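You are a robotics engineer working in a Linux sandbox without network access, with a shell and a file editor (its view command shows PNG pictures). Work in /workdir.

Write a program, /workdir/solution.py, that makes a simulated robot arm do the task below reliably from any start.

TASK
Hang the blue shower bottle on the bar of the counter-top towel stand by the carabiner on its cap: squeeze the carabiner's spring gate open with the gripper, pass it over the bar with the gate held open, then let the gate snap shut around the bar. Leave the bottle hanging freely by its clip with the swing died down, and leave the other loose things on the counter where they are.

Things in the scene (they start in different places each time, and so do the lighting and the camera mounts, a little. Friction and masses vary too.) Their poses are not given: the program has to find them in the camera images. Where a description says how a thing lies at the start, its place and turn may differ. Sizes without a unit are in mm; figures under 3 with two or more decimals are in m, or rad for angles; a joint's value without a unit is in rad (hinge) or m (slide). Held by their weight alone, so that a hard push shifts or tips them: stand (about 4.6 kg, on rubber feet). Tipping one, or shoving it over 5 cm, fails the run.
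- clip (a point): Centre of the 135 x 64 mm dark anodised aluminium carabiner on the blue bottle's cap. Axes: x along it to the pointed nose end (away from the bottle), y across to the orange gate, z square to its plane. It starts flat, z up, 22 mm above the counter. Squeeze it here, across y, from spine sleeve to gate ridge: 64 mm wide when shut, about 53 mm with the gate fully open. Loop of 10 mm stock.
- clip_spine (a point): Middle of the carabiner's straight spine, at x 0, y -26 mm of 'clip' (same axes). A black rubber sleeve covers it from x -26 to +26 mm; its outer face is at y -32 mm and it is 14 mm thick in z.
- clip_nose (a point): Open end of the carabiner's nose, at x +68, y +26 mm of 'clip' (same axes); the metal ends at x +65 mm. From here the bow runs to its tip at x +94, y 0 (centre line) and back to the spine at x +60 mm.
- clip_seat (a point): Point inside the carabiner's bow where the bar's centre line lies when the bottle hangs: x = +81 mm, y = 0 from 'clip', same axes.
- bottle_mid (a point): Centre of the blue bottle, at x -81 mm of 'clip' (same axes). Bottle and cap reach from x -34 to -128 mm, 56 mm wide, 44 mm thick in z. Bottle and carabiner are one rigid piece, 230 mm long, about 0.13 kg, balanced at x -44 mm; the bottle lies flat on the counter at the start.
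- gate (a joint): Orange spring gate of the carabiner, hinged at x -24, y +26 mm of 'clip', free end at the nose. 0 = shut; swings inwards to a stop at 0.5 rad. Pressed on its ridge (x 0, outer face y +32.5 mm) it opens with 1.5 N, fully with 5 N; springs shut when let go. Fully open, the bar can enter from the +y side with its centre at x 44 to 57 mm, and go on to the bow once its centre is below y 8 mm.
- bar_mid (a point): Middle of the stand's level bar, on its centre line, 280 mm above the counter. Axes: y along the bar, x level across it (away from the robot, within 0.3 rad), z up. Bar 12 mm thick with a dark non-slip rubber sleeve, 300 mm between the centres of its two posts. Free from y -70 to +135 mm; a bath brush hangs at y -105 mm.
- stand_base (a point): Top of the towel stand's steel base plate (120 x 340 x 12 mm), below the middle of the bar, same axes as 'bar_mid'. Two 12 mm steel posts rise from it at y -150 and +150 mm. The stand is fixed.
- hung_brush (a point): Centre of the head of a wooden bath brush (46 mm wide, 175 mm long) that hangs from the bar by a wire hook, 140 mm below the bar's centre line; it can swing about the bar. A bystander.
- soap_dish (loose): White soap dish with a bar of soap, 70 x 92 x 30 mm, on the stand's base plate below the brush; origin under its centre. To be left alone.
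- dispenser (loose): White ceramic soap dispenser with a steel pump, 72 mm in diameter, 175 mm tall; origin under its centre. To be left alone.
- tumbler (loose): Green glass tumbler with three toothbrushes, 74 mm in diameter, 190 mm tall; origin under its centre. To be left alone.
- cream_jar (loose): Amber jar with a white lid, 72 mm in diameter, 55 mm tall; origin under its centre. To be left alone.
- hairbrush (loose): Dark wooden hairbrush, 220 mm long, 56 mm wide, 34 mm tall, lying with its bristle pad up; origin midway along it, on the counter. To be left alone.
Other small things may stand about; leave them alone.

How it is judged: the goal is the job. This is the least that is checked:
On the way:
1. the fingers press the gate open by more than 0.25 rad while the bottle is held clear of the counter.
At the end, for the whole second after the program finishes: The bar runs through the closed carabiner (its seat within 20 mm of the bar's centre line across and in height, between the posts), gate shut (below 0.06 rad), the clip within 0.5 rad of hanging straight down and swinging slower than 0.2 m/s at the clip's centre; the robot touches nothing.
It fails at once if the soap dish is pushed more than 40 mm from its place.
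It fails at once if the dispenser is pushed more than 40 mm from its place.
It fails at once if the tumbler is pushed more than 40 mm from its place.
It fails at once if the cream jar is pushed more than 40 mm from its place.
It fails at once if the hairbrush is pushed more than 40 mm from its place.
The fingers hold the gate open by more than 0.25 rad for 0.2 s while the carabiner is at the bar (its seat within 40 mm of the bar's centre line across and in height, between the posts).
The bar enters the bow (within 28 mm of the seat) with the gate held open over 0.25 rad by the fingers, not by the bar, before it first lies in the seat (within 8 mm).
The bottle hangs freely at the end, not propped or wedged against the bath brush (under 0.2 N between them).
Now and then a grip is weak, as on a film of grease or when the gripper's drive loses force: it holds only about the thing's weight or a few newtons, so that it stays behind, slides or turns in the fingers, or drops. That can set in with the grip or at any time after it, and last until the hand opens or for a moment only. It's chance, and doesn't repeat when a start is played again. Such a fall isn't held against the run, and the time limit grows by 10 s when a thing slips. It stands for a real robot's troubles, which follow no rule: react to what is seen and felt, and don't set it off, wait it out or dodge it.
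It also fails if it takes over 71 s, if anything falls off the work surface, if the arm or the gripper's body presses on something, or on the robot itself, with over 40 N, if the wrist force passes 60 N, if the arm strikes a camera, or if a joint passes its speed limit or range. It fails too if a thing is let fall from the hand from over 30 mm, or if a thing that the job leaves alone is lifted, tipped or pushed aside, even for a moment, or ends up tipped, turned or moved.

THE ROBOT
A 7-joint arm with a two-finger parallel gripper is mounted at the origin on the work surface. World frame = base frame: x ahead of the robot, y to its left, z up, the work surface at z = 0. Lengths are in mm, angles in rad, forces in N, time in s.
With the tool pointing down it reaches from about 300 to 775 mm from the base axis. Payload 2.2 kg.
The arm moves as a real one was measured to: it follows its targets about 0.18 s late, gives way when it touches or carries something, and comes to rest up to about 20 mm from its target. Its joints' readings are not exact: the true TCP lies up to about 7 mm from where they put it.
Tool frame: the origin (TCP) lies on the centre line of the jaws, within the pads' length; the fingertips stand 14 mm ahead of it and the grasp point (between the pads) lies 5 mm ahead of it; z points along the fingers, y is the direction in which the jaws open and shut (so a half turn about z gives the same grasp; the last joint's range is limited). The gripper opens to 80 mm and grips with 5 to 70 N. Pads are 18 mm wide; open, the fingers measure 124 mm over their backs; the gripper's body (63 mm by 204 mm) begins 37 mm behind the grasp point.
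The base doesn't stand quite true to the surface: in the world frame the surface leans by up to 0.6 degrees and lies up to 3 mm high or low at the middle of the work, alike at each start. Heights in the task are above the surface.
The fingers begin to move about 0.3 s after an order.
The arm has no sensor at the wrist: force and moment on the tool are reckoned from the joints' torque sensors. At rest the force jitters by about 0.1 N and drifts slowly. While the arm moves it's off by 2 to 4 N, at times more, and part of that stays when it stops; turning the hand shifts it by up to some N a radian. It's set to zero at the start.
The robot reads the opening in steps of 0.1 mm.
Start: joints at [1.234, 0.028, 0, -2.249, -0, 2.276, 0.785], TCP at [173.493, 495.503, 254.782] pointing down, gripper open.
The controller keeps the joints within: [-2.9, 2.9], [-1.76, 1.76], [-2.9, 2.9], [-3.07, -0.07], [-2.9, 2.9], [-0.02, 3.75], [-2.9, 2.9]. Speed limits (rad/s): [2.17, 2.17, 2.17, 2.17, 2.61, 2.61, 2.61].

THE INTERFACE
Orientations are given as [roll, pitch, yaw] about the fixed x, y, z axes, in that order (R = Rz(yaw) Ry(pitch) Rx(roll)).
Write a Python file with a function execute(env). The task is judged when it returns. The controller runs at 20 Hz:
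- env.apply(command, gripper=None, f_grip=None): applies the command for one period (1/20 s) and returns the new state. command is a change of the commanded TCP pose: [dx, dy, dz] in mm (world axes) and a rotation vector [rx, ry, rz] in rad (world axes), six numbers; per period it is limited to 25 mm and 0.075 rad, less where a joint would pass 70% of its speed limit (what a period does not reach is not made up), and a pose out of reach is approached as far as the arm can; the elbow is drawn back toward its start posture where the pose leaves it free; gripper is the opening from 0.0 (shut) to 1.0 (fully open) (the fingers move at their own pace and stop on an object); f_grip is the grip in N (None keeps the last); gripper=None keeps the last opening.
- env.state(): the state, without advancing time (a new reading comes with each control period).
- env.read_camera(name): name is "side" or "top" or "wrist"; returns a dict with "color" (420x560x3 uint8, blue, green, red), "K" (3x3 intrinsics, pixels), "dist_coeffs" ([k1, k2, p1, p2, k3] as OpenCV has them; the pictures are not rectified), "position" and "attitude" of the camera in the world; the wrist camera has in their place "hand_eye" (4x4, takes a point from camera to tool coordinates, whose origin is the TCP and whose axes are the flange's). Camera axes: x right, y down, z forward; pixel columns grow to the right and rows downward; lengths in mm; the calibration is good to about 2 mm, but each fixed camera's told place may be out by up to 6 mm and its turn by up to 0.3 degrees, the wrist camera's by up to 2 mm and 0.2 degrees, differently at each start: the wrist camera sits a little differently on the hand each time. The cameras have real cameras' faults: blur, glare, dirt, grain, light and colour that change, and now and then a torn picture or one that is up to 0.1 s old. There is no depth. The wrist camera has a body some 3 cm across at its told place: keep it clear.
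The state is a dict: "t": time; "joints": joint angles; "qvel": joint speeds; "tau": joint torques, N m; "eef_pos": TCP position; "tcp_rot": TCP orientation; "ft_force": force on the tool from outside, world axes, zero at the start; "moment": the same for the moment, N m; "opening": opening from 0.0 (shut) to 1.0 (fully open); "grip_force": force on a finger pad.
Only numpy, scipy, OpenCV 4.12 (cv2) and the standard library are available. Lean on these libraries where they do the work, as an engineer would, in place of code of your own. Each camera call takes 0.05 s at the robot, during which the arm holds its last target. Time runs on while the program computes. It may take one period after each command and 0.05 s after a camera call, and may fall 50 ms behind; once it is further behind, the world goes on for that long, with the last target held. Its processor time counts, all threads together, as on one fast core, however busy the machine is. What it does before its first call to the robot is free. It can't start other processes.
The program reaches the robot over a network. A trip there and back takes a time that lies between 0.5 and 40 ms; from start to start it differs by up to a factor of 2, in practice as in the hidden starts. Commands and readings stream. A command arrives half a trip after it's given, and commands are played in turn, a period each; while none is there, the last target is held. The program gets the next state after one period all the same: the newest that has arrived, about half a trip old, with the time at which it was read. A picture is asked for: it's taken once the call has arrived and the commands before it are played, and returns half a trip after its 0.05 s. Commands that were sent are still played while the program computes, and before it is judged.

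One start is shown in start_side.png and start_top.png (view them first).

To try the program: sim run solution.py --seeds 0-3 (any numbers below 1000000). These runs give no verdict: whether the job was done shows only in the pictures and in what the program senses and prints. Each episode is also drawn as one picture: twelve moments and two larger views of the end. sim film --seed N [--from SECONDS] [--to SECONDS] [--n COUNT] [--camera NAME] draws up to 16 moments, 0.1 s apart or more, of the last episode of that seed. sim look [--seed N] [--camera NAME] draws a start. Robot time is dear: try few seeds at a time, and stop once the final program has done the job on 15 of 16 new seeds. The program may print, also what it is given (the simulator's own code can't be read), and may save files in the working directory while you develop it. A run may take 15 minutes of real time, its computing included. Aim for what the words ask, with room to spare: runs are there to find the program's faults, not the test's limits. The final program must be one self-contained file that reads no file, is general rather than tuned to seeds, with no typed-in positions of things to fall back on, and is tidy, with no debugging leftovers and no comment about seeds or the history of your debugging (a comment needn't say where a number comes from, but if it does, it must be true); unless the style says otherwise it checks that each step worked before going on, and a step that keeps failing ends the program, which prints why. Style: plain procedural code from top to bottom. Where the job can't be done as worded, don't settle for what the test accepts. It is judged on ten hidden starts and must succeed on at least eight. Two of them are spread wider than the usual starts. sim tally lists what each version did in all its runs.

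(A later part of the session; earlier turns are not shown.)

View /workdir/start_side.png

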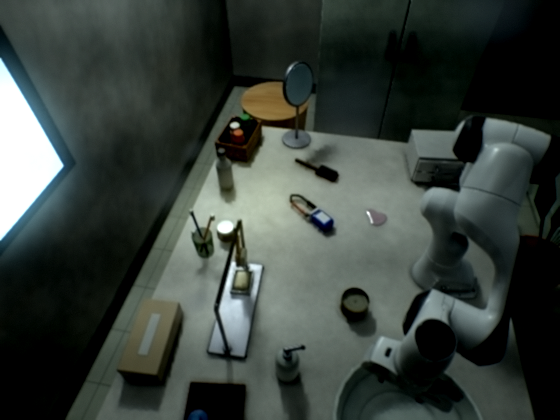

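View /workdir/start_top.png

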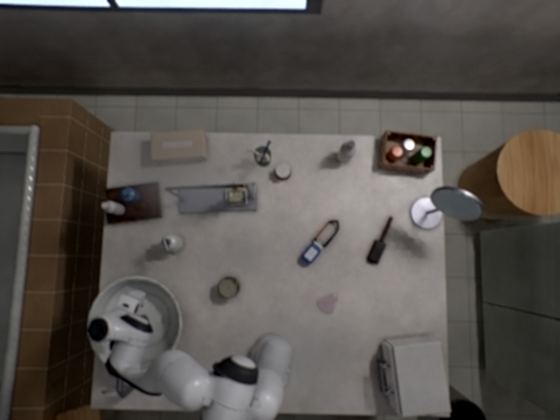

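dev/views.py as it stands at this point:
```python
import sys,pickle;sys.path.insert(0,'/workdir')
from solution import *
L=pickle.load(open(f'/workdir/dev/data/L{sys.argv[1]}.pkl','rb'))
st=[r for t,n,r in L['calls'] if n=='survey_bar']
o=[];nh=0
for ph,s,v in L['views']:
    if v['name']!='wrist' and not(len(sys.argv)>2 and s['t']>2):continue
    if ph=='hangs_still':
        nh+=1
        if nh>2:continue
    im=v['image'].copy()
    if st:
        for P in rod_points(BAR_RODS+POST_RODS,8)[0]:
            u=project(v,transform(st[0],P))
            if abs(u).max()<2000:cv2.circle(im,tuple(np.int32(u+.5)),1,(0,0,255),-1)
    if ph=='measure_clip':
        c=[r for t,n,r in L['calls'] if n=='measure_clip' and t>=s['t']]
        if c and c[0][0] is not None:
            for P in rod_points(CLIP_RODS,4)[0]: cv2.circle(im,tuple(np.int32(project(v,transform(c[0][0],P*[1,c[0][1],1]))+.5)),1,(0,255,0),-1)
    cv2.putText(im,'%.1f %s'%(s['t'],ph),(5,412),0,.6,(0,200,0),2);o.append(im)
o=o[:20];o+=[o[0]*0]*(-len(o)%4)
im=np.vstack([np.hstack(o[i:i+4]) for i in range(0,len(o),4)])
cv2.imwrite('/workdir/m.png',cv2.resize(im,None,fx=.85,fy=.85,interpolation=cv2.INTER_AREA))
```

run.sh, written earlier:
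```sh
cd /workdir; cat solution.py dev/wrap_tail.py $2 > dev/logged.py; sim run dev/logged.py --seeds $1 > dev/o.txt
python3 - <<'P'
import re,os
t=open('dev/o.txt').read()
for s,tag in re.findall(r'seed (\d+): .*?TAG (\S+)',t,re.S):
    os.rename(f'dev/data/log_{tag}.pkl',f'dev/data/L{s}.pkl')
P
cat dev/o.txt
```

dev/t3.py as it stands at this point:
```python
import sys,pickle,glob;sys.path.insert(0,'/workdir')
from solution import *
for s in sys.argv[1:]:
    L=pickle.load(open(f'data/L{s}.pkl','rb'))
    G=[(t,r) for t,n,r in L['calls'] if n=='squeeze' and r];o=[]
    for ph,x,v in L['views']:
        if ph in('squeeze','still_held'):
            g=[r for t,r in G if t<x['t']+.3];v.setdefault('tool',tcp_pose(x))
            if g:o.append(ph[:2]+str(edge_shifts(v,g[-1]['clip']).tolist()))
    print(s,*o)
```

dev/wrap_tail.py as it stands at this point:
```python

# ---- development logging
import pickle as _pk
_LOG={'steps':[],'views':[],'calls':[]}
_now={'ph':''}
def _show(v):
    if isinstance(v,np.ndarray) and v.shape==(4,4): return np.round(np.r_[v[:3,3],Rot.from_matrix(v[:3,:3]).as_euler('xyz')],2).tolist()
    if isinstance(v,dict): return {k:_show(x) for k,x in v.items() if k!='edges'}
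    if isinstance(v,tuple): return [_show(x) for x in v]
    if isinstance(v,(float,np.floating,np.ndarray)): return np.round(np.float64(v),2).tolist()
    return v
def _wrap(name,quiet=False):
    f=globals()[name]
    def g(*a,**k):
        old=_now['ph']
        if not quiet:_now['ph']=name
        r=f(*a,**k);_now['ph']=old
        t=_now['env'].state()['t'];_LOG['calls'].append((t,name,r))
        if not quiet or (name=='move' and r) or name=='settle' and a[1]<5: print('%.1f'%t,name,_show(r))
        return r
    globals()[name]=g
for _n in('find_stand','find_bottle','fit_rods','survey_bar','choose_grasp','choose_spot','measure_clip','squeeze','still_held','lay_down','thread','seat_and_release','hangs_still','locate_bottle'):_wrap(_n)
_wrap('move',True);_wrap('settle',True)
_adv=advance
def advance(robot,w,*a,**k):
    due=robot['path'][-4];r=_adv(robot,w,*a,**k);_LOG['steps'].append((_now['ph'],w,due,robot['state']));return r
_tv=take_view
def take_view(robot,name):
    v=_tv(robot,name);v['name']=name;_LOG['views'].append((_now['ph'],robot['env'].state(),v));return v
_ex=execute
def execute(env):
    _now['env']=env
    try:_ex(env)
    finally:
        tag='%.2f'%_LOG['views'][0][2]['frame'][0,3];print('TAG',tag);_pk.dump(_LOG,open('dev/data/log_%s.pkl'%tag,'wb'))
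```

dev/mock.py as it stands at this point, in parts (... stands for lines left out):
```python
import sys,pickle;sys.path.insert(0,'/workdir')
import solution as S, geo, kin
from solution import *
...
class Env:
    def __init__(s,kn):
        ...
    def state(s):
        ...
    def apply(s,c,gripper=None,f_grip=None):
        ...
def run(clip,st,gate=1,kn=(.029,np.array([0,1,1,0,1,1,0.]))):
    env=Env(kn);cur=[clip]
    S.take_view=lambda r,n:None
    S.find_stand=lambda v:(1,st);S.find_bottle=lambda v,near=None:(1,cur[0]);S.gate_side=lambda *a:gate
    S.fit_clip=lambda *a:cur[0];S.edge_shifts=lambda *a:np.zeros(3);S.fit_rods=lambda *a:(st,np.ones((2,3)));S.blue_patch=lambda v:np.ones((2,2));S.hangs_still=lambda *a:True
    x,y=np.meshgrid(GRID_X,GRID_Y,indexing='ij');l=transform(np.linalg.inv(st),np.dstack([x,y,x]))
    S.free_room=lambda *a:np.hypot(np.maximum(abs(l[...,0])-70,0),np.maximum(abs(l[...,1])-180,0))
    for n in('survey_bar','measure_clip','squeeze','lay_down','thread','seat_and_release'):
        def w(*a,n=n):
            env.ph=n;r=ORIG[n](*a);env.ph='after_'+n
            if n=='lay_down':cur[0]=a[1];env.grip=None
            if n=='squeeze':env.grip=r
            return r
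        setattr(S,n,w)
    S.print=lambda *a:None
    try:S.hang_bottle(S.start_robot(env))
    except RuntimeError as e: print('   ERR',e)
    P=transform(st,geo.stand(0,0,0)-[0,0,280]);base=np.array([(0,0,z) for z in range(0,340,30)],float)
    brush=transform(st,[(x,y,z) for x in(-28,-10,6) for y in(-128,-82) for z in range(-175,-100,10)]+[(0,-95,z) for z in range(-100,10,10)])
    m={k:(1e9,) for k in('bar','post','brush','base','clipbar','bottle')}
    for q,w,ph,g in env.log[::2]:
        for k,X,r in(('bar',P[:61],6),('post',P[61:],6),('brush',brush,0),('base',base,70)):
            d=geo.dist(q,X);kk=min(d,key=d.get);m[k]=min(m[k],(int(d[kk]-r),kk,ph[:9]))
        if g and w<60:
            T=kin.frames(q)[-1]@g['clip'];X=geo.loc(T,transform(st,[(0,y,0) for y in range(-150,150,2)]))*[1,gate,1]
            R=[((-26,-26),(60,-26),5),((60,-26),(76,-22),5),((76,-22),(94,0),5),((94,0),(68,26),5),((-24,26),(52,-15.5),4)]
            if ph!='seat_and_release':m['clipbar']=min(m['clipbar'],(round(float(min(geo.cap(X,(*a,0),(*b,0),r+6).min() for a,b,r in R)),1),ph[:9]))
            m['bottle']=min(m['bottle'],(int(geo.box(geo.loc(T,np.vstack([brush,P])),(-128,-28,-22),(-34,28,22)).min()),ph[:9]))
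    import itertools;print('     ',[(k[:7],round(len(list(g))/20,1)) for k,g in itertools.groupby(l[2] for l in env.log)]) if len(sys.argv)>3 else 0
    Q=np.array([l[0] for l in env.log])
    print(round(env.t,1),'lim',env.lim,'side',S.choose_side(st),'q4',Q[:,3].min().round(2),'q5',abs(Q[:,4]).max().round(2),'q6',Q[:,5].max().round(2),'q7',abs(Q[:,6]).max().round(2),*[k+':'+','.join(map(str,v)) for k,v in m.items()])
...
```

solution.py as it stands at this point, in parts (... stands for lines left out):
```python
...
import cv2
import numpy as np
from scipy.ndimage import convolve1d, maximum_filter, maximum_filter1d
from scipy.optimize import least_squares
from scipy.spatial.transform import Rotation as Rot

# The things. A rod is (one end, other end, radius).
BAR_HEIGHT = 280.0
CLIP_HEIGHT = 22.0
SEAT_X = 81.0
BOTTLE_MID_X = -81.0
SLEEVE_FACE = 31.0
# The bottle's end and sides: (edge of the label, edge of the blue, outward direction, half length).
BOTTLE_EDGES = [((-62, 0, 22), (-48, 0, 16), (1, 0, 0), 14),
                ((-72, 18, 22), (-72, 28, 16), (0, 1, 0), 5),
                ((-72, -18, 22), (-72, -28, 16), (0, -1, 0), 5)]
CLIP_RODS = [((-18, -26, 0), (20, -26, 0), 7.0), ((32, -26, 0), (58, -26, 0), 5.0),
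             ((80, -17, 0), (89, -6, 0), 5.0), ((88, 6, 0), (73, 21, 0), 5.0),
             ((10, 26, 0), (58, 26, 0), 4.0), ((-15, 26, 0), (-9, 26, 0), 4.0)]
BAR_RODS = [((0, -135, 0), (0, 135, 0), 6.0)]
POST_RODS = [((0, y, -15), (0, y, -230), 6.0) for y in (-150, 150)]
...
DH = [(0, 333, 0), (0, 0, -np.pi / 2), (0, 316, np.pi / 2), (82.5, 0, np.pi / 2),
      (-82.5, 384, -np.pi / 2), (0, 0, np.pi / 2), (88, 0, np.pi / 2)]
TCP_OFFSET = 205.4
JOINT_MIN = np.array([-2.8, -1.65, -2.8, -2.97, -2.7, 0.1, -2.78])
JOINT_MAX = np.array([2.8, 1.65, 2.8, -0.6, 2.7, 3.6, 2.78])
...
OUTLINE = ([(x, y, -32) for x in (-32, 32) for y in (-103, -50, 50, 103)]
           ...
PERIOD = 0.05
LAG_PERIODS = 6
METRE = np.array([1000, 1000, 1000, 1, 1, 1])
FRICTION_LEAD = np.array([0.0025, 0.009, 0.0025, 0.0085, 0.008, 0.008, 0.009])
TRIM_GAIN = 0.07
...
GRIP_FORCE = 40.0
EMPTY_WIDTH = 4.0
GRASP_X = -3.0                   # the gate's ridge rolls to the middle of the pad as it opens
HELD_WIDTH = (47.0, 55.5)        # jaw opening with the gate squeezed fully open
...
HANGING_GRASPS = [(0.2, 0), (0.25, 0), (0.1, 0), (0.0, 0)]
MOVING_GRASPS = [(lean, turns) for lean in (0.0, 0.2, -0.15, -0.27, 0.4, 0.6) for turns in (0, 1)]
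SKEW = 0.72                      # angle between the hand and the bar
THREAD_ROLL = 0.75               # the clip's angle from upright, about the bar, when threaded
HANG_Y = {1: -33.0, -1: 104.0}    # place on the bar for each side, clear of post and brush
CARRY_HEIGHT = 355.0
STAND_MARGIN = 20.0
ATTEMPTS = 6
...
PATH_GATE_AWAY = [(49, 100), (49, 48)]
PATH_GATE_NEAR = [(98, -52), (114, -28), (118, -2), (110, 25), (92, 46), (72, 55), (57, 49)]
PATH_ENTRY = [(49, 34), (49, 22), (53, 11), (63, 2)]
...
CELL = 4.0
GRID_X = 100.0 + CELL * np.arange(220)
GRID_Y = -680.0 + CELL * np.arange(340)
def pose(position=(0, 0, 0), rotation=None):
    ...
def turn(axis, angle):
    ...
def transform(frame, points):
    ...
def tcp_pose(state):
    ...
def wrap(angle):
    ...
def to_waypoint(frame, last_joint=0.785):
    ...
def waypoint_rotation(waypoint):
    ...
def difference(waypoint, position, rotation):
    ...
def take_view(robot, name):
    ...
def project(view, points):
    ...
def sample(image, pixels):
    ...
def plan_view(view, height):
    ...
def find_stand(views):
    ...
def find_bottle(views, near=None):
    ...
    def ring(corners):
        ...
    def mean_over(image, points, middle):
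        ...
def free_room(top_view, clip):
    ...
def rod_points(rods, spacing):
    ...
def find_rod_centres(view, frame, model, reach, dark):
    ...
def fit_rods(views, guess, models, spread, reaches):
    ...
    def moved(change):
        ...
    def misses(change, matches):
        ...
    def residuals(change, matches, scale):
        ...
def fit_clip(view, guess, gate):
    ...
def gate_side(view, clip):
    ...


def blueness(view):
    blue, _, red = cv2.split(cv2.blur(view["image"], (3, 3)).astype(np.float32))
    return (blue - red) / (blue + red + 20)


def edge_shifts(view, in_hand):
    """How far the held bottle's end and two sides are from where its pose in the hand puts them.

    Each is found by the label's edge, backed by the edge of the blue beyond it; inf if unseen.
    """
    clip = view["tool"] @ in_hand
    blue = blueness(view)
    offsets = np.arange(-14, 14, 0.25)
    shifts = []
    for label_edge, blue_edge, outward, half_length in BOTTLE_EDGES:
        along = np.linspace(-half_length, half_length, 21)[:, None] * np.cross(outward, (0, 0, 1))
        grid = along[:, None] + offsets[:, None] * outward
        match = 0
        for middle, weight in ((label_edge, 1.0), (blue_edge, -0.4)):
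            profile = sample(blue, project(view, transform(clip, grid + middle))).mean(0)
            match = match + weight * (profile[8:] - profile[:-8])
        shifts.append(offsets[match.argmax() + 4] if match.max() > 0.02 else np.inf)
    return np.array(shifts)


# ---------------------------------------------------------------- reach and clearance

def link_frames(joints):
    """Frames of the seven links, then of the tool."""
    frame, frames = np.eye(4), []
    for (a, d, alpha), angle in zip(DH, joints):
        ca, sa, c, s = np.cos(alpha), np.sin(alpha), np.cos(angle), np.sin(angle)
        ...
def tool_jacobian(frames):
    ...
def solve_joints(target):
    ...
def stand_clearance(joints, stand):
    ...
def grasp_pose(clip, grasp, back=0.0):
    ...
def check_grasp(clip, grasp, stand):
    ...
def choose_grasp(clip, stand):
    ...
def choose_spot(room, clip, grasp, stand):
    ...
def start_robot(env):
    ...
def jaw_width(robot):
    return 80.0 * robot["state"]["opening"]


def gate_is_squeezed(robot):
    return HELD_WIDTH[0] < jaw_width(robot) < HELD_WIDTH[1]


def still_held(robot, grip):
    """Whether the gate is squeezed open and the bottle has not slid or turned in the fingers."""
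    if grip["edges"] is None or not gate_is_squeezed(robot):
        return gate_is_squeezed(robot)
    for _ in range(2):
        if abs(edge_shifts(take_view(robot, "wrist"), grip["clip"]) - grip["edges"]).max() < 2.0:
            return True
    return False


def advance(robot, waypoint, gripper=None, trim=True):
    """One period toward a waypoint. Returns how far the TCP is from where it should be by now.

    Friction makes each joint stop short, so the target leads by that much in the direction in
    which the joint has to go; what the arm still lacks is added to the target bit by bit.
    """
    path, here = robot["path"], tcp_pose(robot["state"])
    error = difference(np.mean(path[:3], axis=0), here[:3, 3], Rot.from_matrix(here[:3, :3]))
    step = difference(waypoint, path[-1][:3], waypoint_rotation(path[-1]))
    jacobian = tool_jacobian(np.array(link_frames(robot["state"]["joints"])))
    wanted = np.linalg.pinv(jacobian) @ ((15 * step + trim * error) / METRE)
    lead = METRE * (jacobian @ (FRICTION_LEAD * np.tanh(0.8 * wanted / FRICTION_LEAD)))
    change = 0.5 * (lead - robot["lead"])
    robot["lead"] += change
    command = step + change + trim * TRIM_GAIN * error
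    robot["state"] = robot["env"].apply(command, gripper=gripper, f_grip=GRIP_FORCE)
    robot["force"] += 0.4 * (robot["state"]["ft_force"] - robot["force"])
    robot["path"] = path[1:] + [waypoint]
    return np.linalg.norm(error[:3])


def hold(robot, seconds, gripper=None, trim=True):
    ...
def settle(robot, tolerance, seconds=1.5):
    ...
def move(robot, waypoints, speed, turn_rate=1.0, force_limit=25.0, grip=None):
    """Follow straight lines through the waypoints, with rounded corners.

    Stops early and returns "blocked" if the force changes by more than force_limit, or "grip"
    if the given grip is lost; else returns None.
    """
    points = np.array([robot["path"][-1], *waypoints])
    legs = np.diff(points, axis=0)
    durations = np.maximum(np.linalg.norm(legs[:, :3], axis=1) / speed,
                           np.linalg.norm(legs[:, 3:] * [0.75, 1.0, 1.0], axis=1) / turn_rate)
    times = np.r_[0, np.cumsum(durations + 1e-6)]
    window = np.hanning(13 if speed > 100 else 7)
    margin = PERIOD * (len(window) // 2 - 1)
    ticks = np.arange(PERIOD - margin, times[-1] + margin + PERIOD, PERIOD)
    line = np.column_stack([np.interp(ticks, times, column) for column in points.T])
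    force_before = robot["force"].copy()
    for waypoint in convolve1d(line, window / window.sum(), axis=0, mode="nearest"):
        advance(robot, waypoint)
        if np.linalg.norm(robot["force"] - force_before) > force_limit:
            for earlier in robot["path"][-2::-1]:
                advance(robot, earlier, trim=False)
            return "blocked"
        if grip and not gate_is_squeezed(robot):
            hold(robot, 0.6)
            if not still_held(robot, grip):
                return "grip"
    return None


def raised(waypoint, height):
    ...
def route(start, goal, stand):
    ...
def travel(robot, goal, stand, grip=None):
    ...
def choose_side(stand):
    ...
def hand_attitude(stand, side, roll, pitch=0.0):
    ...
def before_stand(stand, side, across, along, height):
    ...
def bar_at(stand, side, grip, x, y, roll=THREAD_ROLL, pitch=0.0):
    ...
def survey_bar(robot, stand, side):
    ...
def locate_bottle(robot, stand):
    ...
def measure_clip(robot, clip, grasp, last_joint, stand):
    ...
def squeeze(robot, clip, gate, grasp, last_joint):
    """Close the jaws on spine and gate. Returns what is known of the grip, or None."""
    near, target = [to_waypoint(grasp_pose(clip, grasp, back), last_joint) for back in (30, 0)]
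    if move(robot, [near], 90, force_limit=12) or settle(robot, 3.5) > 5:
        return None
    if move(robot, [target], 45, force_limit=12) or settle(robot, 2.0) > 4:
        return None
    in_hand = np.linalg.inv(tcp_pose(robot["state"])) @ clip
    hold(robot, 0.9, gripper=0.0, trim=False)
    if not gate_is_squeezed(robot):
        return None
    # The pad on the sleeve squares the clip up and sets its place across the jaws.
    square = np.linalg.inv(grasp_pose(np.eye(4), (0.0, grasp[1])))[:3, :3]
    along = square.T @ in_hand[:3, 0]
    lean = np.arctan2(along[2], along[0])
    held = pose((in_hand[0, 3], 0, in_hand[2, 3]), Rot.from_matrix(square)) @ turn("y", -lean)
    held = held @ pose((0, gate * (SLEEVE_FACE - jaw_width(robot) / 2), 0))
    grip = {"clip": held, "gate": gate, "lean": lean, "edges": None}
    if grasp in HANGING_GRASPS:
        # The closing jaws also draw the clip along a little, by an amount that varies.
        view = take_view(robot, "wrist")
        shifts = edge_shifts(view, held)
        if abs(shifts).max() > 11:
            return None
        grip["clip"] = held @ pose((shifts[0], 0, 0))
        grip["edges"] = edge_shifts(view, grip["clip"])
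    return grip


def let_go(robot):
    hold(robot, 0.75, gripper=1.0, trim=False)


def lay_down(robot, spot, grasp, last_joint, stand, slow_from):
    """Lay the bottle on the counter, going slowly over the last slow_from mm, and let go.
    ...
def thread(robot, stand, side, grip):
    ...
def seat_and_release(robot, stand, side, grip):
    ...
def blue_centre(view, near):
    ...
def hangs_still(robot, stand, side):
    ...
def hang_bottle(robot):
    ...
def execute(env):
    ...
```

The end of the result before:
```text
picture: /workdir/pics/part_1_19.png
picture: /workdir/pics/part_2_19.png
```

```bash
cd /workdir; python3 -c "
import cv2
a=cv2.imread('pics/part_1_19.png');print(a.shape);b=cv2.imread('pics/part_2_19.png');print(b.shape)
cv2.imwrite('m.png',cv2.resize(b[675:900,600:1200],None,fx=3,fy=3,interpolation=cv2.INTER_CUBIC))"
```

View /workdir/m.png

```text
(450, 1200, 3)
(900, 1200, 3)
```

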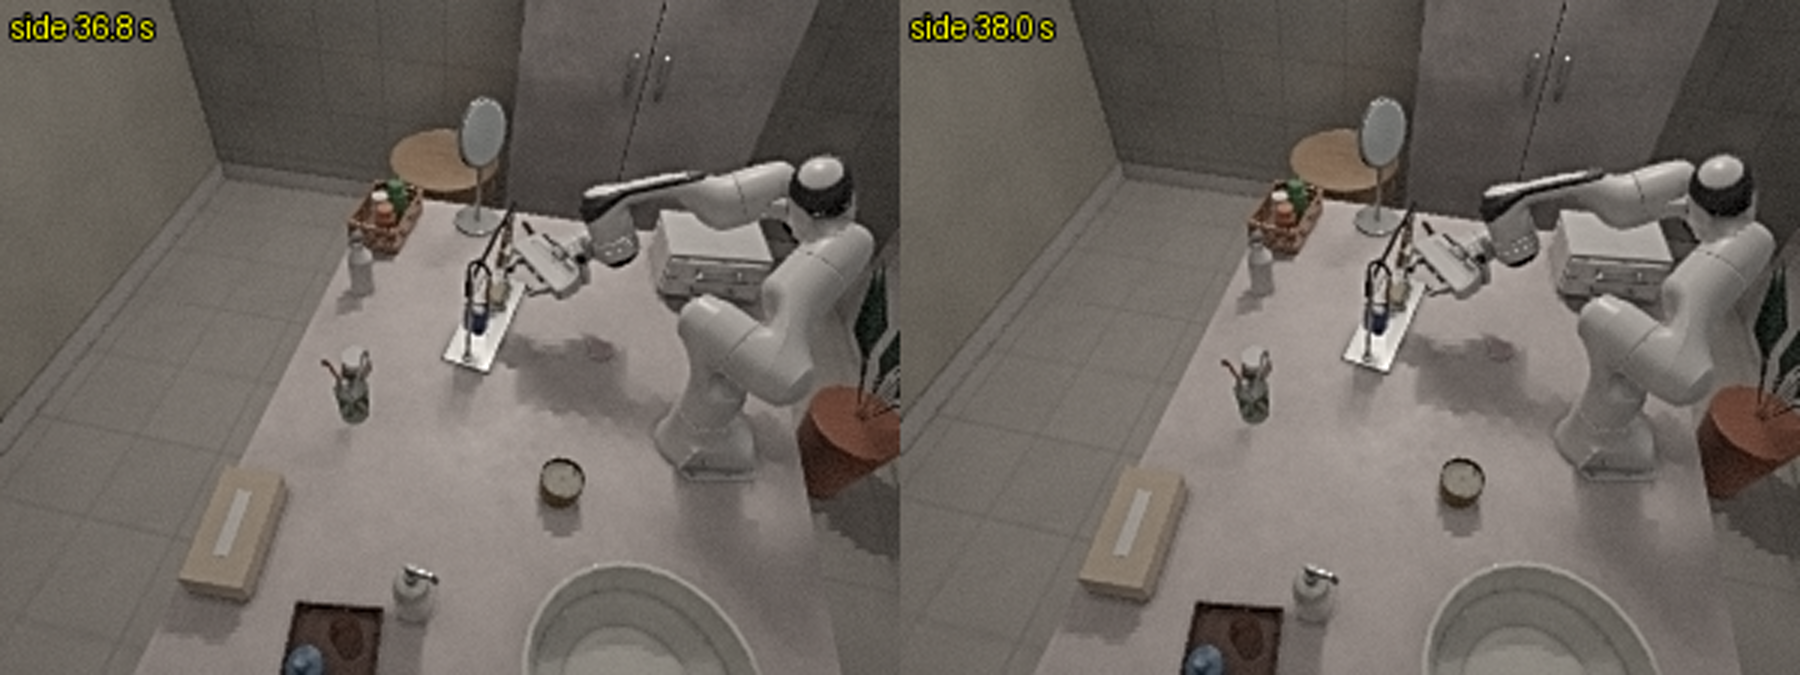

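```bash
cd /workdir; python3 - <<'E'
s=open('solution.py').read()
def rep(a,b):
    global s
    assert a in s,a
    s=s.replace(a,b)
def between(a,b,new):
    global s
    i=s.index(a);j=s.index(b,i);s=s[:i]+new+s[j:]
between("def edge_shifts","# ---------------------------------------------------------------- reach",'''def face_offsets(view, in_hand, gate):
    """Where the held bottle's face is against where its pose in the hand puts it.

    Returns the clip's shift along x and y, its turn, and the face's apparent width, which
    shrinks if the bottle droops; or None if the face isn't there.
    """
    face = FACES[gate]
    x, y = np.meshgrid(np.arange(-86, face["end"] + 14, 0.2), np.arange(-40, 40.1, 0.2), indexing="ij")
    points = transform(view["tool"] @ in_hand, np.dstack([x, y, np.full_like(x, face["z"])]))
    shade = gate * sample(blueness(view), project(view, points))
    inner = (x < -78) & (abs(y) < 8)
    inside, outside = np.median(shade[inner]), np.percentile(shade, 90)
    _, regions = cv2.connectedComponents(np.uint8(shade < (inside + outside) / 2))
    region = regions == np.bincount(regions[inner]).argmax()
    middle = abs(y[0]) < 12
    slope, end = np.polyfit(y[0, middle], np.where(region, x, x[0, 0]).max(0)[middle], 1)
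    rows = x[:, 0] < end - 8
    if outside - inside < 0.03 or not rows.any():
        return None
    left = np.median(np.where(region, y, 40).min(1)[rows])
    right = np.median(np.where(region, y, -40).max(1)[rows])
    sideways = (left + right) / 2 + slope * x[rows, 0].mean()
    return np.array([end - face["end"], sideways, -slope, right - left])


''')
between("# The bottle's end and sides","CLIP_RODS","""# The face that the wrist camera sees of a held bottle: the white label or, upside down, the blue
# body. 'slack' is how much each of its face_offsets may vary with the light alone.
FACES = {1: {"end": -62.0, "z": 22.0, "slack": (2.0, 4.0, 0.06, 2.5)},
         -1: {"end": -48.0, "z": 16.0, "slack": (4.0, 20.0, 0.3, 9.0)}}
""")
between('''    grip = {"clip": held''','def let_go','''    grip = {"clip": held, "gate": gate, "lean": lean, "face": None}
    if grasp in HANGING_GRASPS:
        # The closing jaws also draw the clip along and skew it a little, by amounts that vary.
        view = take_view(robot, "wrist")
        offsets = face_offsets(view, held, gate)
        if offsets is None or abs(offsets[0]) > 11:
            return None
        x, y, skew, _ = offsets * (1, gate > 0, gate > 0, 1)
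        grip["clip"] = held @ pose((x, np.clip(y, -3, 3), 0)) @ turn("z", np.clip(skew, -0.06, 0.06))
        grip["face"] = face_offsets(view, grip["clip"], gate)
    return grip


''')
between('''    if grip["edges"] is None''','def advance','''    if grip["face"] is None or not gate_is_squeezed(robot):
        return gate_is_squeezed(robot)
    for _ in range(2):
        offsets = face_offsets(take_view(robot, "wrist"), grip["clip"], grip["gate"])
        if offsets is not None and np.all(abs(offsets - grip["face"]) < FACES[grip["gate"]]["slack"]):
            return True
    return False


''')
open('solution.py','w').write(s)
E
sed -i "s/if k!='edges'/if 1/" dev/wrap_tail.py
cd dev; sed -i "s/S.edge_shifts=lambda \*a:np.zeros(3)/S.face_offsets=lambda *a:np.zeros(4)/" mock.py; cat > t3.py <<'E'
import sys,pickle,glob;sys.path.insert(0,'/workdir')
from solution import *
for mode in(1,-1):
  for s in sys.argv[1:]:
    L=pickle.load(open(f'data/L{s}.pkl','rb'))
    G=[(t,r) for t,n,r in L['calls'] if n=='squeeze' and r];o=[]
    for ph,x,v in L['views']:
        if ph in('squeeze','still_held'):
            g=[r for t,r in G if t<x['t']+.3];v.setdefault('tool',tcp_pose(x))
            if not g or g[-1]['clip'][0,0]>0:continue
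            if mode<0:
                m=np.zeros((420,560),np.uint8);cv2.fillConvexPoly(m,np.int32(project(v,transform(v['tool']@g[-1]['clip'],[(-99,-22,22),(-99,22,22),(-59,22,22),(-59,-22,22)]))),1)
                v['image']=cv2.inpaint(v['image'],m,3,cv2.INPAINT_NS)
            r=face_offsets(v,g[-1]['clip'],mode)
            o.append(ph[:2]+('None' if r is None else '[%.1f %.1f %.3f %.1f]'%tuple(r)))
    print(s,*o)
E
python3 t3.py 1 2 3 6 7 8 9 11 16 17 19 20 23 26
```

```text
1 sq[0.0 -0.6 -0.016 36.0] st[-0.2 -0.9 -0.020 35.6] st[-0.1 -0.7 -0.012 36.4] st[13.8 -10.9 -0.000 58.2]
2 sq[-0.0 0.9 -0.029 36.0] st[-1.6 3.4 0.020 25.6] st[13.8 0.0 -0.000 80.0] st[13.8 0.0 -0.000 80.0] sq[0.0 1.1 -0.019 36.0] st[-0.1 1.3 -0.018 35.8] st[-0.0 0.9 -0.021 35.4] st[-0.0 0.5 -0.025 35.2]
3 sq[0.1 0.9 -0.012 36.6] st[-0.1 0.9 -0.011 36.0] st[13.8 0.0 -0.000 80.0] st[13.8 0.0 -0.000 80.0] sq[0.1 0.8 -0.009 36.6] st[-0.0 1.5 -0.001 36.4] st[0.0 0.9 -0.000 35.8] st[0.0 0.9 -0.000 35.8]
6 sq[-0.4 1.7 0.005 35.0] st[-0.6 3.4 0.025 34.8] st[-0.5 1.8 0.009 35.4] st[-0.5 2.2 0.013 35.2]
7 sq[-5.6 1.2 0.005 35.2] st[-5.8 1.3 0.005 35.0] st[-5.6 0.7 0.000 35.4] st[-5.6 0.8 0.000 35.6]
8 sq[0.1 0.0 0.014 36.2] st[-0.1 0.2 0.016 36.2] sq[0.0 -0.1 -0.000 36.2] st[-0.2 0.5 0.008 36.0] st[-0.1 0.0 0.008 35.6] st[-0.1 0.2 0.010 35.6]
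9 sq[0.1 1.4 0.017 37.0] st[-0.0 1.2 0.013 36.8] st[-0.1 1.5 0.016 36.6] st[-0.2 0.4 -0.000 36.8]
11 sq[-4.6 -0.1 0.000 36.2] st[-4.8 -0.2 -0.003 36.0] st[-4.8 -0.4 -0.000 35.6] st[-4.7 0.1 0.006 35.8]
16 sq[-0.5 1.6 0.012 37.0] st[-0.7 1.5 0.010 36.6] st[-0.6 0.3 0.007 35.4] st[-0.7 0.5 0.010 35.4]
17 sq[-0.1 0.4 0.010 36.0] st[-0.2 -0.3 -0.000 35.8] st[-0.0 -1.7 -0.016 36.2] st[-0.1 -1.6 -0.014 36.2]
19 sq[0.2 -0.2 -0.019 36.2] st[-0.0 -0.2 -0.020 36.0] st[0.1 -0.4 -0.018 36.0] st[0.1 -0.8 -0.020 36.4]
20 sq[0.2 1.2 0.001 36.2] st[0.0 1.0 -0.000 36.0] st[0.3 0.6 -0.004 36.2] st[0.3 0.1 -0.011 36.2]
23 sq[-0.3 0.8 -0.038 37.2] st[-0.6 1.1 -0.036 36.6] st[-0.5 0.4 -0.044 36.8] st[-0.6 0.6 -0.041 36.8]
26 sq[-1.1 1.4 0.012 35.4] st[-1.9 1.5 0.010 34.6] sq[0.0 0.0 -0.000 36.0] st[-0.2 0.1 -0.000 35.8] st[-0.2 -0.7 -0.008 36.2] st[-0.2 0.0 -0.000 36.0]
1 sq[0.6 5.3 -0.017 38.6] st[0.5 5.7 -0.011 38.4] st[1.1 7.1 -0.004 38.1] st[0.6 8.0 -0.005 35.7]
2 sq[0.2 6.6 -0.026 40.3] stNone st[13.6 -9.8 -0.031 64.4] st[1.9 0.8 0.011 80.0] sq[0.3 7.2 -0.012 39.9] st[0.1 6.8 -0.016 39.8] st[1.1 6.2 -0.022 39.7] st[1.2 6.8 -0.014 40.1]
3 sq[-0.3 7.0 -0.010 37.4] st[-0.4 7.5 -0.005 37.1] stNone stNone sq[-0.2 7.6 -0.005 36.5] st[-0.4 7.1 -0.005 37.4] st[0.4 7.7 -0.000 37.8] st[0.4 8.2 0.006 37.7]
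6 sq[0.2 7.6 0.006 38.5] st[0.1 7.6 0.004 38.2] st[0.4 7.6 0.001 38.5] st[0.3 8.3 0.008 38.5]
7 sq[-5.4 9.0 0.002 34.3] st[-5.4 9.8 0.010 33.9] st[-4.3 9.9 0.010 35.6] st[-4.4 9.3 -0.001 34.8]
8 sq[0.5 0.1 0.015 50.4] st[0.3 -0.1 0.013 50.4] sq[0.4 0.3 0.005 50.2] st[0.2 -0.1 0.002 50.0] st[1.2 1.0 0.022 50.6] st[1.1 0.4 0.011 50.4]
9 sq[0.6 0.9 0.005 51.0] st[0.7 1.7 0.018 51.0] st[1.9 2.7 0.024 52.4] st[1.1 2.1 0.015 51.6]
11 sq[-4.4 0.6 0.008 50.8] st[-4.6 0.6 0.006 50.6] st[-3.9 1.4 0.025 50.8] st[-3.6 0.8 0.017 51.0]
16 sq[-0.1 1.0 0.011 50.4] st[-0.5 1.1 0.012 50.0] st[0.4 0.4 0.005 50.6] st[0.1 0.5 0.002 50.0]
17 sq[0.3 0.5 0.010 50.4] st[0.2 -0.1 0.000 50.2] st[0.6 -0.0 0.004 50.6] st[0.7 -0.1 0.002 50.8]
19 sq[0.1 6.4 -0.012 38.6] st[-0.2 5.9 -0.020 38.1] st[0.5 6.8 -0.012 38.0] st[0.4 6.6 -0.011 38.8]
20 sq[0.3 8.1 0.007 37.5] st[0.0 7.7 -0.000 37.4] st[1.2 7.6 -0.003 37.9] st[1.0 8.0 -0.002 37.4]
23 sq[1.8 6.3 -0.024 43.2] st[1.0 5.0 -0.045 42.0] st[1.8 5.5 -0.041 43.3] st[1.9 5.3 -0.044 43.3]
26 sqNone stNone sq[0.2 -2.3 -0.036 50.6] st[-0.0 -2.6 -0.041 50.2] st[0.9 -5.6 -0.080 51.0] st[0.0 -13.7 -0.193 50.8]
```

```bash
cd /workdir; python3 - <<'E'
s=open('solution.py').read()
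def between(a,b,new):
    global s
    i=s.index(a);j=s.index(b,i);s=s[:i]+new+s[j:]
between('''    face = FACES[gate]
    x, y''',"# ---------------------------------------------------------------- reach",'''    face, clip, shade = FACES[gate], view["tool"] @ in_hand, gate * blueness(view)

    def edge(start, direction, length):
        """Distance from a point on the face to its edge, along a strip 8 mm wide."""
        steps = np.arange(0, length, 0.1)
        across = np.linspace(-4, 4, 25)[:, None, None] * np.cross(direction, (0, 0, 1))
        points = (*start, face["z"]) + across + steps[:, None] * direction
        profile = sample(shade, project(view, transform(clip, points))).mean(0)
        profile -= np.median(profile[:40])
        return steps[np.argmax(profile > 0.45 * profile.max())] if profile.max() > 0.02 else np.nan

    ends = [edge((-80, y), (1, 0, 0), face["end"] + 92) - 80 for y in (-8, 8)]
    end, skew = np.mean(ends), (ends[0] - ends[1]) / 16
    if np.isnan(end):
        return None
    left, right = [edge((end - 12, 0), (0, sign, 0), 38) for sign in (-1, 1)]
    offsets = np.array([end - face["end"], (right - left) / 2 - skew * (end - 12), skew, left + right])
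    return None if np.isnan(offsets).any() else offsets


''')
open('solution.py','w').write(s)
E
cd dev; python3 t3.py 1 2 3 6 7 8 9 11 16 17 19 20 23 26; python3 views.py 1
```

View /workdir/m.png

```text
1 sq[0.2 -0.0 -0.006 36.3] st[-0.0 -0.9 -0.019 36.0] st[0.1 -0.5 -0.013 35.9] st[0.1 -0.9 -0.019 35.9]
2 sq[0.0 0.6 -0.031 35.9] st[-1.4 3.5 0.025 26.1] stNone stNone sq[0.1 0.9 -0.019 36.0] st[0.1 1.0 -0.019 35.8] st[0.1 0.9 -0.019 35.6] st[0.1 0.9 -0.019 35.5]
3 sq[0.3 0.6 -0.013 36.4] st[0.1 0.5 -0.013 35.9] st[3.0 4.6 0.019 18.5] st[3.0 4.6 0.019 18.5] sq[0.2 0.2 -0.012 36.3] st[0.2 0.7 -0.006 36.2] st[0.2 1.0 0.000 35.8] st[0.2 1.0 0.000 35.8]
6 sq[-0.3 2.2 0.012 35.6] st[-0.4 3.2 0.025 35.3] st[-0.3 1.7 0.006 35.6] st[-0.3 2.2 0.012 35.7]
7 sq[-5.5 1.3 0.006 35.5] st[-5.7 1.4 0.006 35.2] st[-5.5 1.4 0.006 35.3] st[-5.5 1.4 0.006 35.5]
8 sq[0.2 0.1 0.012 37.1] st[0.1 0.1 0.013 36.9] sq[0.2 0.5 0.006 36.8] st[0.0 0.5 0.006 36.7] st[0.0 -0.1 0.006 35.5] st[0.0 -0.1 0.006 35.5]
9 sq[0.2 1.6 0.019 36.9] st[0.1 1.2 0.013 36.8] st[-0.1 0.0 -0.006 36.6] st[-0.1 0.3 0.000 36.3]
11 sq[-4.5 0.3 0.006 36.4] st[-4.7 0.3 0.006 36.1] st[-4.5 0.1 0.006 35.9] st[-4.5 0.2 0.006 35.9]
16 sq[-0.3 1.2 0.006 37.5] st[-0.5 1.2 0.006 37.1] st[-0.5 0.4 0.006 35.6] st[-0.6 -0.1 0.000 35.4]
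17 sq[0.0 0.1 0.006 36.5] st[-0.1 -0.3 0.000 36.2] st[0.1 -1.9 -0.019 36.4] st[0.1 -1.4 -0.013 36.4]
19 sq[0.2 -0.3 -0.019 36.4] st[0.1 -0.6 -0.025 36.2] st[0.2 -0.8 -0.025 36.2] st[0.2 -0.8 -0.025 36.2]
20 sq[0.3 1.0 0.000 36.3] st[0.0 1.5 0.006 36.2] st[0.5 0.5 -0.006 36.5] st[0.5 0.5 -0.006 36.5]
23 sq[-0.1 0.9 -0.038 37.6] st[-0.5 1.4 -0.031 37.0] st[-0.4 0.4 -0.044 36.7] st[-0.4 0.9 -0.038 36.8]
26 sq[-0.8 0.0 -0.006 35.8] st[-1.6 0.6 0.000 35.1] sq[0.1 0.1 0.000 36.4] st[-0.0 -0.3 -0.006 36.1] st[0.0 -0.2 0.000 36.3] st[-0.1 -0.1 0.000 36.1]
1 sq[1.0 2.8 0.044 50.4] st[0.9 3.9 0.062 50.2] st[1.7 8.0 0.106 48.6] st[1.5 10.5 0.131 46.2]
2 sq[-15.8 -142.3 -2.025 33.4] st[-16.8 -145.1 -1.894 9.0] stNone stNone sq[0.9 6.1 0.062 49.4] st[-16.0 -141.7 -2.006 33.5] st[-15.6 -144.3 -2.050 33.9] st[2.6 14.8 0.219 50.4]
3 sq[-16.1 -140.5 -1.987 31.6] st[-16.2 -139.8 -1.975 31.5] st[-17.2 -141.5 -1.850 9.2] st[-1.9 5.9 0.038 30.9] sq[-16.0 -140.9 -1.994 31.2] st[-16.2 -139.8 -1.975 31.2] st[1.2 7.9 0.100 48.9] st[1.2 9.3 0.125 48.9]
6 sq[0.3 15.7 0.237 49.4] st[-17.3 -131.4 -1.831 31.8] st[1.0 12.0 0.169 50.1] st[0.5 17.6 0.262 50.2]
7 sq[-18.8 -119.7 -1.656 30.6] st[-18.8 -118.9 -1.644 30.0] stNone stNone
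8 sq[0.5 -0.2 0.013 50.3] st[0.4 -0.3 0.012 50.2] sq[0.6 1.6 0.031 50.1] st[0.4 1.2 0.025 50.0] st[1.1 3.6 0.037 46.6] st[1.0 2.8 0.025 46.5]
9 sq[0.8 1.8 0.025 50.7] st[0.7 3.8 0.056 50.5] st[1.2 10.9 0.131 46.8] st[1.3 4.6 0.050 49.2]
11 sq[-4.3 1.5 0.025 50.6] st[-4.5 1.5 0.025 50.4] st[-3.9 1.1 0.025 48.6] st[-3.6 1.7 0.013 46.9]
16 sq[0.0 2.4 0.038 50.2] st[-0.3 2.5 0.037 49.9] st[0.2 4.6 0.069 50.3] st[0.1 5.8 0.075 48.4]
17 sq[0.4 3.2 0.056 50.5] st[0.4 1.3 0.025 50.2] st[0.7 0.7 0.013 51.3] st[0.8 0.3 0.006 51.2]
19 sq[-15.9 -142.8 -2.013 33.3] st[-16.0 -141.6 -1.994 32.9] st[-16.0 -141.3 -1.994 32.9] st[0.8 9.9 0.125 47.8]
20 sq[-16.0 -142.1 -2.006 32.3] st[-16.1 -141.2 -1.987 32.4] st[-15.5 -144.7 -2.056 32.3] st[1.8 11.3 0.163 49.5]
23 sq[-15.1 -158.3 -2.113 13.9] st[-15.4 -155.3 -2.075 15.2] st[-15.1 -156.6 -2.106 16.3] st[-14.3 -139.7 -2.025 35.8]
26 sqNone stNone sq[0.5 -2.1 0.019 43.6] st[0.3 0.9 0.012 50.4] st[0.5 -3.2 -0.056 51.0] st[-0.8 -11.4 -0.188 50.8]
```

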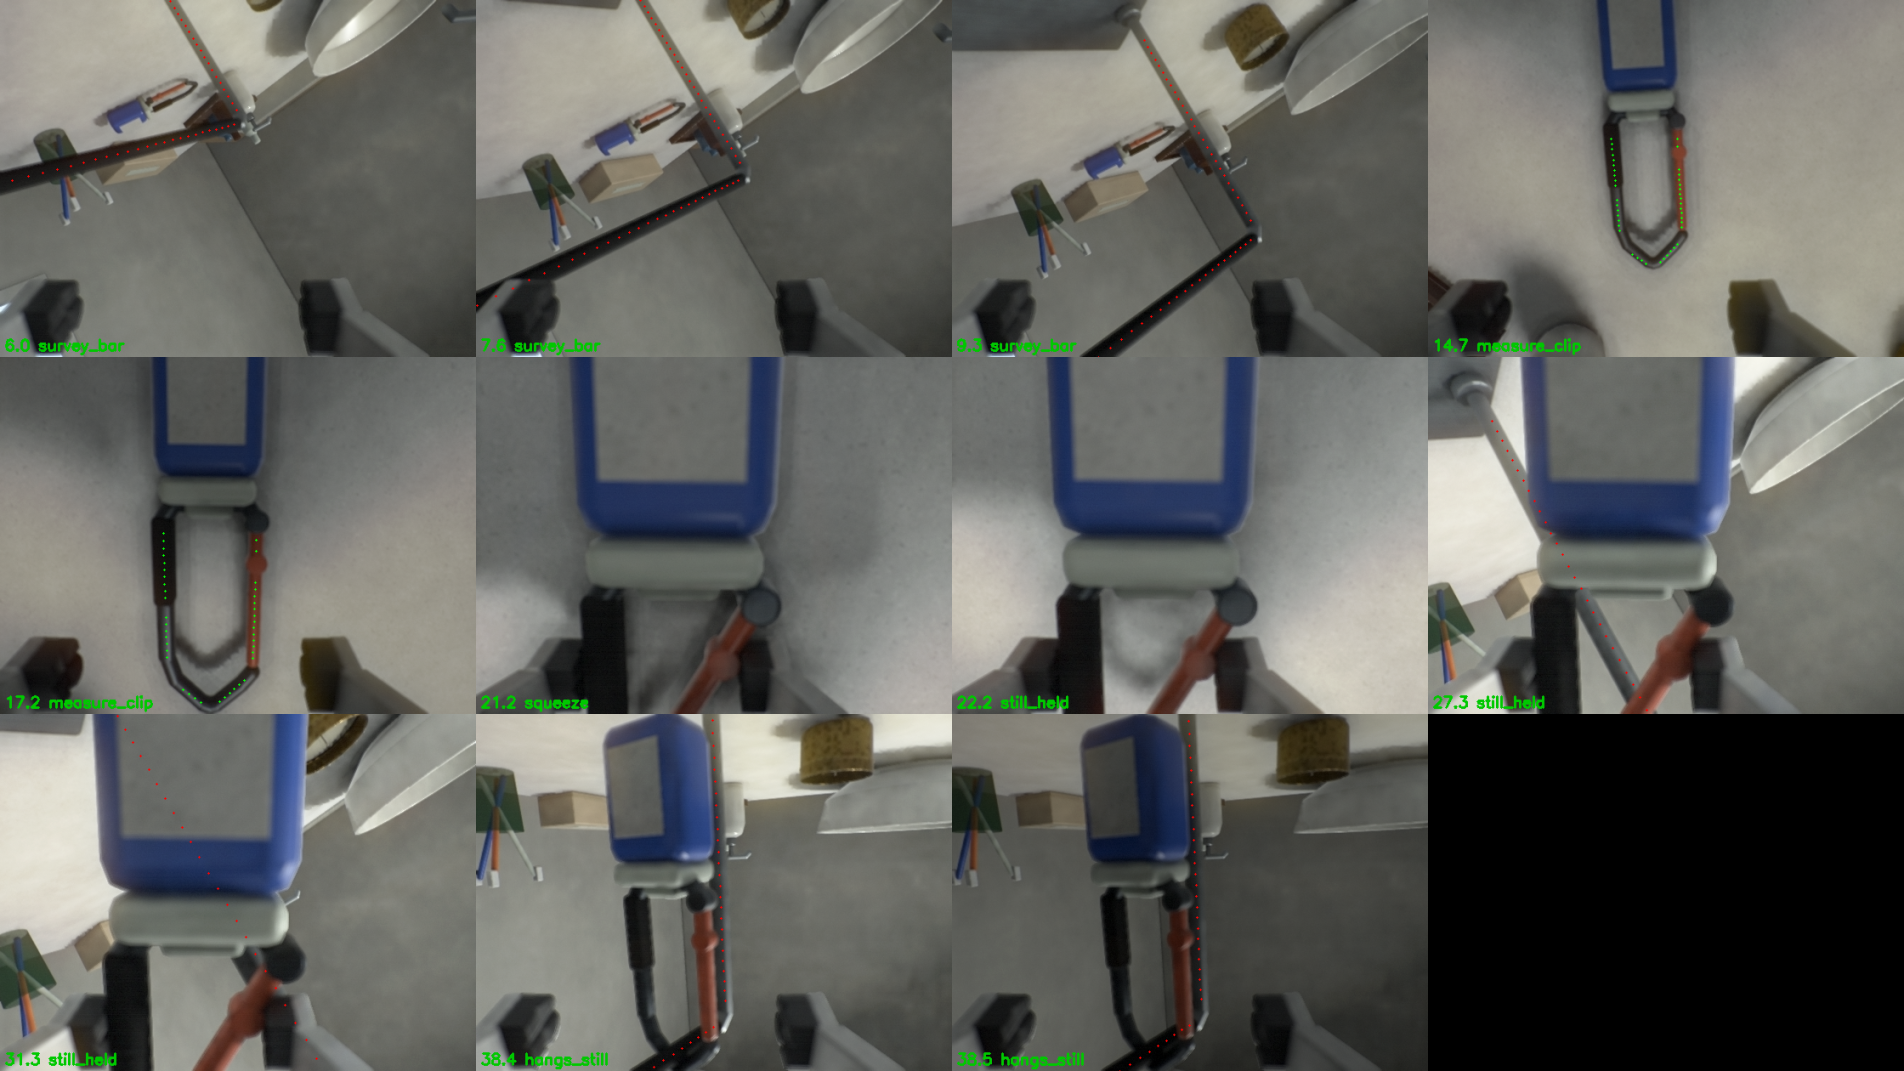

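```bash
cd /workdir; sed -i 's/(2.0, 4.0, 0.06, 2.5)/(2.0, 5.0, 0.07, 3.0)/; s/(4.0, 20.0, 0.3, 9.0)/(4.0, np.inf, np.inf, 9.0)/' solution.py; cat > dev/drop_tail.py <<'E'
_cfg={'418.04':3.2,'431.07':4.6,'438.50':2.4,'429.40':6.0}
_adv2=advance;_w={'t0':None,'n':0}
_sq=squeeze
def squeeze(robot,*a):
    r=_sq(robot,*a)
    if _w['t0'] is None:_w['t0']=robot['state']['t']
    return r
def advance(robot,w,gripper=None,trim=True):
    at=_cfg['%.2f'%_LOG['views'][0][2]['frame'][0,3]]
    if _w['t0'] and robot['state']['t']-_w['t0']>at and _w['n']<9:
        _w['n']+=1;gripper=0.85 if _w['n']<9 else 0.
    return _adv2(robot,w,gripper,trim)
E
bash dev/run.sh 2,3,8,23 dev/drop_tail.py | grep -v -e settle -e find_stand
```

```text
seed 2: ran (28.67 s, 0.68 s of it while the program computed)
  peaks (forces smoothed over 0.04 s; joint_speed as a share of its limit): {'wrist_N': 2.63, 'joint_speed': 0.68}
  printed:
    0.5 find_bottle [0.74, [621.31, -144.26, 22.0, 0.0, 0.0, -0.92]]
    6.7 fit_rods [[569.31, 197.78, 292.1, 0.01, -0.0, -0.14], [[0.96, 1.0, 1.0], [0.84, 0.74, 0.67]]]
    6.7 survey_bar [569.31, 197.78, 292.1, 0.01, -0.0, -0.14]
    6.7 choose_grasp [[0.2, 0], -1.81]
    10.8 find_bottle [0.88, [617.31, -156.26, 22.0, 0.0, 0.0, -0.92]]
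    10.9 fit_rods [[618.95, -159.69, 28.21, 0.0, 0.0, -0.93], 1.0]
    12.6 fit_rods [[619.12, -158.57, 27.84, 0.01, 0.01, -0.93], 0.96]
    12.6 measure_clip [[619.12, -158.57, 27.84, 0.01, 0.01, -0.93], 1]
    16.8 squeeze {'clip': [3.63, 6.05, 5.88, -3.14, 0.2, -3.12], 'gate': 1, 'lean': 0.2, 'face': [0.0, 0.1, 0.0, 35.8]}
    17.9 still_held True
    21.0 still_held False
    21.0 move grip
    21.0 thread False
    the bottle moved in the grip or didn't go on; laying it down to start again
    24.5 lay_down None
    27.3 find_bottle [0.5, [203.5, 22.15, 22.0, 0.0, 0.0, 2.09]]
    27.3 locate_bottle [203.5, 22.15, 22.0, 0.0, 0.0, 2.09]
    stopped: the bottle lies where the hand can't get at it
    TAG 418.04
seed 3: ran (33.95 s, 0.62 s of it while the program computed)
  peaks (forces smoothed over 0.04 s; joint_speed as a share of its limit): {'wrist_N': 3.13, 'joint_speed': 0.45}
  printed:
    0.4 find_bottle [0.79, [456.0, 191.0, 22.0, 0.0, 0.0, -1.57]]
    9.2 fit_rods [[551.96, -158.59, 279.17, -0.0, 0.01, 0.15], [[0.95, 1.0, 1.0], [1.0, 0.96, 0.89]]]
    9.2 survey_bar [551.96, -158.59, 279.17, -0.0, 0.01, 0.15]
    9.2 choose_grasp [[0.2, 0], -1.04]
    14.5 find_bottle [0.8, [456.0, 191.0, 22.0, 0.0, 0.0, -1.57]]
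    14.5 fit_rods [[460.91, 188.3, 31.35, 0.0, 0.0, -1.49], 0.98]
    16.2 fit_rods [[460.88, 189.21, 31.1, 0.0, 0.01, -1.49], 0.96]
    16.2 measure_clip [[460.88, 189.21, 31.1, 0.0, 0.01, -1.49], 1]
    20.0 squeeze {'clip': [2.84, 5.82, 5.05, -3.14, 0.2, -3.13], 'gate': 1, 'lean': 0.2, 'face': [0.05, -0.41, -0.01, 36.1]}
    21.1 still_held True
    25.6 still_held False
    25.6 move grip
    25.6 thread False
    the bottle moved in the grip or didn't go on; laying it down to start again
    30.5 lay_down None
    32.6 find_bottle [0.66, [161.0, -70.83, 22.0, 0.0, 0.0, -1.96]]
    32.6 locate_bottle [161.0, -70.83, 22.0, 0.0, 0.0, -1.96]
    stopped: the bottle lies where the hand can't get at it
    TAG 431.07
seed 8: ran (28.92 s, 0.68 s of it while the program computed)
  peaks (forces smoothed over 0.04 s; joint_speed as a share of its limit): {'wrist_N': 3.03, 'joint_speed': 0.49}
  printed:
    0.4 find_bottle [0.64, [526.69, -147.74, 22.0, 0.0, 0.0, 2.23]]
    7.0 fit_rods [[459.48, 349.98, 293.59, 0.01, -0.01, 0.28], [[0.98, 1.0, 1.0], [0.95, 0.93, 0.81]]]
    7.0 survey_bar [459.48, 349.98, 293.59, 0.01, -0.01, 0.28]
    7.0 choose_grasp [[0.2, 0], 1.95]
    12.3 find_bottle [0.76, [530.69, -147.74, 22.0, 0.0, 0.0, 2.23]]
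    12.4 fit_rods [[528.73, -144.93, 29.4, 0.0, 0.0, 2.27], 1.0]
    14.0 fit_rods [[528.5, -142.63, 28.95, 0.01, 0.01, 2.27], 0.96]
    14.0 measure_clip [[528.5, -142.63, 28.95, 0.01, 0.01, 2.27], 1]
    18.2 squeeze {'clip': [-1.01, 5.31, 3.99, 3.14, 0.2, 3.12], 'gate': 1, 'lean': 0.2, 'face': [0.0, -0.05, 0.0, 36.9]}
    19.2 still_held True
    21.5 still_held False
    21.5 move grip
    21.5 thread False
    the bottle moved in the grip or didn't go on; laying it down to start again
    24.1 lay_down None
    27.5 find_bottle [0.55, [538.15, 124.5, 22.0, 0.0, 0.0, 0.52]]
    27.5 locate_bottle [538.15, 124.5, 22.0, 0.0, 0.0, 0.52]
    stopped: the bottle lies where the hand can't get at it
    TAG 438.50
seed 23: ran (53.7 s, 1.43 s of it while the program computed)
  peaks (forces smoothed over 0.04 s; joint_speed as a share of its limit): {'wrist_N': 3.08, 'joint_speed': 0.57}
  printed:
    0.5 find_bottle [0.75, [474.15, -244.5, 22.0, 0.0, 0.0, -0.52]]
    7.5 fit_rods [[647.76, 194.36, 291.91, 0.01, -0.01, -0.12], [[1.0, 1.0, 1.0], [0.65, 0.81, 0.48]]]
    7.5 survey_bar [647.76, 194.36, 291.91, 0.01, -0.01, -0.12]
    7.5 choose_grasp [[0.2, 0], -2.32]
    11.9 find_bottle [0.84, [478.15, -256.5, 22.0, 0.0, 0.0, -0.52]]
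    12.0 fit_rods [[481.06, -258.76, 27.26, 0.0, -0.0, -0.47], 1.0]
    13.6 fit_rods [[480.99, -256.74, 28.83, 0.0, -0.0, -0.47], 0.95]
    13.6 measure_clip [[480.99, -256.74, 28.83, 0.0, -0.0, -0.47], 1]
    17.3 squeeze {'clip': [1.49, 6.09, 6.17, -3.14, 0.2, -3.11], 'gate': 1, 'lean': 0.2, 'face': [0.1, 0.1, 0.0, 36.8]}
    18.3 still_held True
    22.3 still_held True
    24.8 still_held False
    25.8 thread False
    the bottle slipped out; looking for it
    29.5 find_bottle [0.55, [393.17, 37.0, 22.0, 0.0, 0.0, -2.75]]
    29.5 locate_bottle [393.17, 37.0, 22.0, 0.0, 0.0, -2.75]
    29.5 choose_grasp [[0.2, 0], 0.79]
    32.0 find_bottle [0.47, [401.76, 63.04, 22.0, 0.0, 0.0, -2.88]]
    32.0 fit_rods [[394.92, 62.07, 24.48, 0.0, -0.0, -2.66], 0.36]
    32.0 measure_clip [None, 1]
    the wrist camera can't make out the clip; looking for it again
    34.4 find_bottle [0.55, [393.17, 37.0, 22.0, 0.0, 0.0, -2.75]]
    34.4 locate_bottle [393.17, 37.0, 22.0, 0.0, 0.0, -2.75]
    34.4 choose_grasp [[0.2, 0], 0.79]
    37.0 find_bottle [0.46, [401.76, 63.04, 22.0, 0.0, 0.0, -2.88]]
    37.1 fit_rods [[397.75, 63.72, 23.31, 0.0, -0.0, -2.66], 0.35]
    37.1 measure_clip [None, 1]
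    the wrist camera can't make out the clip; looking for it again
    39.5 find_bottle [0.55, [393.17, 37.0, 22.0, 0.0, 0.0, -2.75]]
    39.5 locate_bottle [393.17, 37.0, 22.0, 0.0, 0.0, -2.75]
    39.5 choose_grasp [[0.2, 0], 0.79]
    42.1 find_bottle [0.47, [401.76, 63.04, 22.0, 0.0, 0.0, -2.88]]
    42.1 fit_rods [[396.45, 63.45, 23.91, 0.0, -0.0, -2.66], 0.35]
    42.1 measure_clip [None, 1]
    the wrist camera can't make out the clip; looking for it again
    44.6 find_bottle [0.55, [393.17, 37.0, 22.0, 0.0, 0.0, -2.75]]
    44.6 locate_bottle [393.17, 37.0, 22.0, 0.0, 0.0, -2.75]
    44.6 choose_grasp [[0.2, 0], 0.79]
    47.2 find_bottle [0.47, [401.76, 63.04, 22.0, 0.0, 0.0, -2.88]]
    47.2 fit_rods [[397.01, 63.42, 23.6, 0.0, -0.0, -2.66], 0.35]
    47.2 measure_clip [None, 1]
    the wrist camera can't make out the clip; looking for it again
    49.7 find_bottle [0.55, [393.17, 37.0, 22.0, 0.0, 0.0, -2.75]]
    49.7 locate_bottle [393.17, 37.0, 22.0, 0.0, 0.0, -2.75]
    49.7 choose_grasp [[0.2, 0], 0.79]
    52.3 find_bottle [0.47, [401.76, 63.04, 22.0, 0.0, 0.0, -2.88]]
    52.3 fit_rods [[392.8, 61.13, 25.37, -0.0, -0.0, -2.66], 0.4]
    52.3 measure_clip [None, 1]
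    the wrist camera can't make out the clip; looking for it again
    stopped: the bottle is not hung after 6 attempts
    TAG 429.40
seed 2 drawn, picture: /workdir/pics/film_56_2.png
seed 3 drawn, picture: /workdir/pics/film_56_3.png
seed 8 drawn, picture: /workdir/pics/film_56_8.png
seed 23 drawn, picture: /workdir/pics/film_56_23.png
4 run
```

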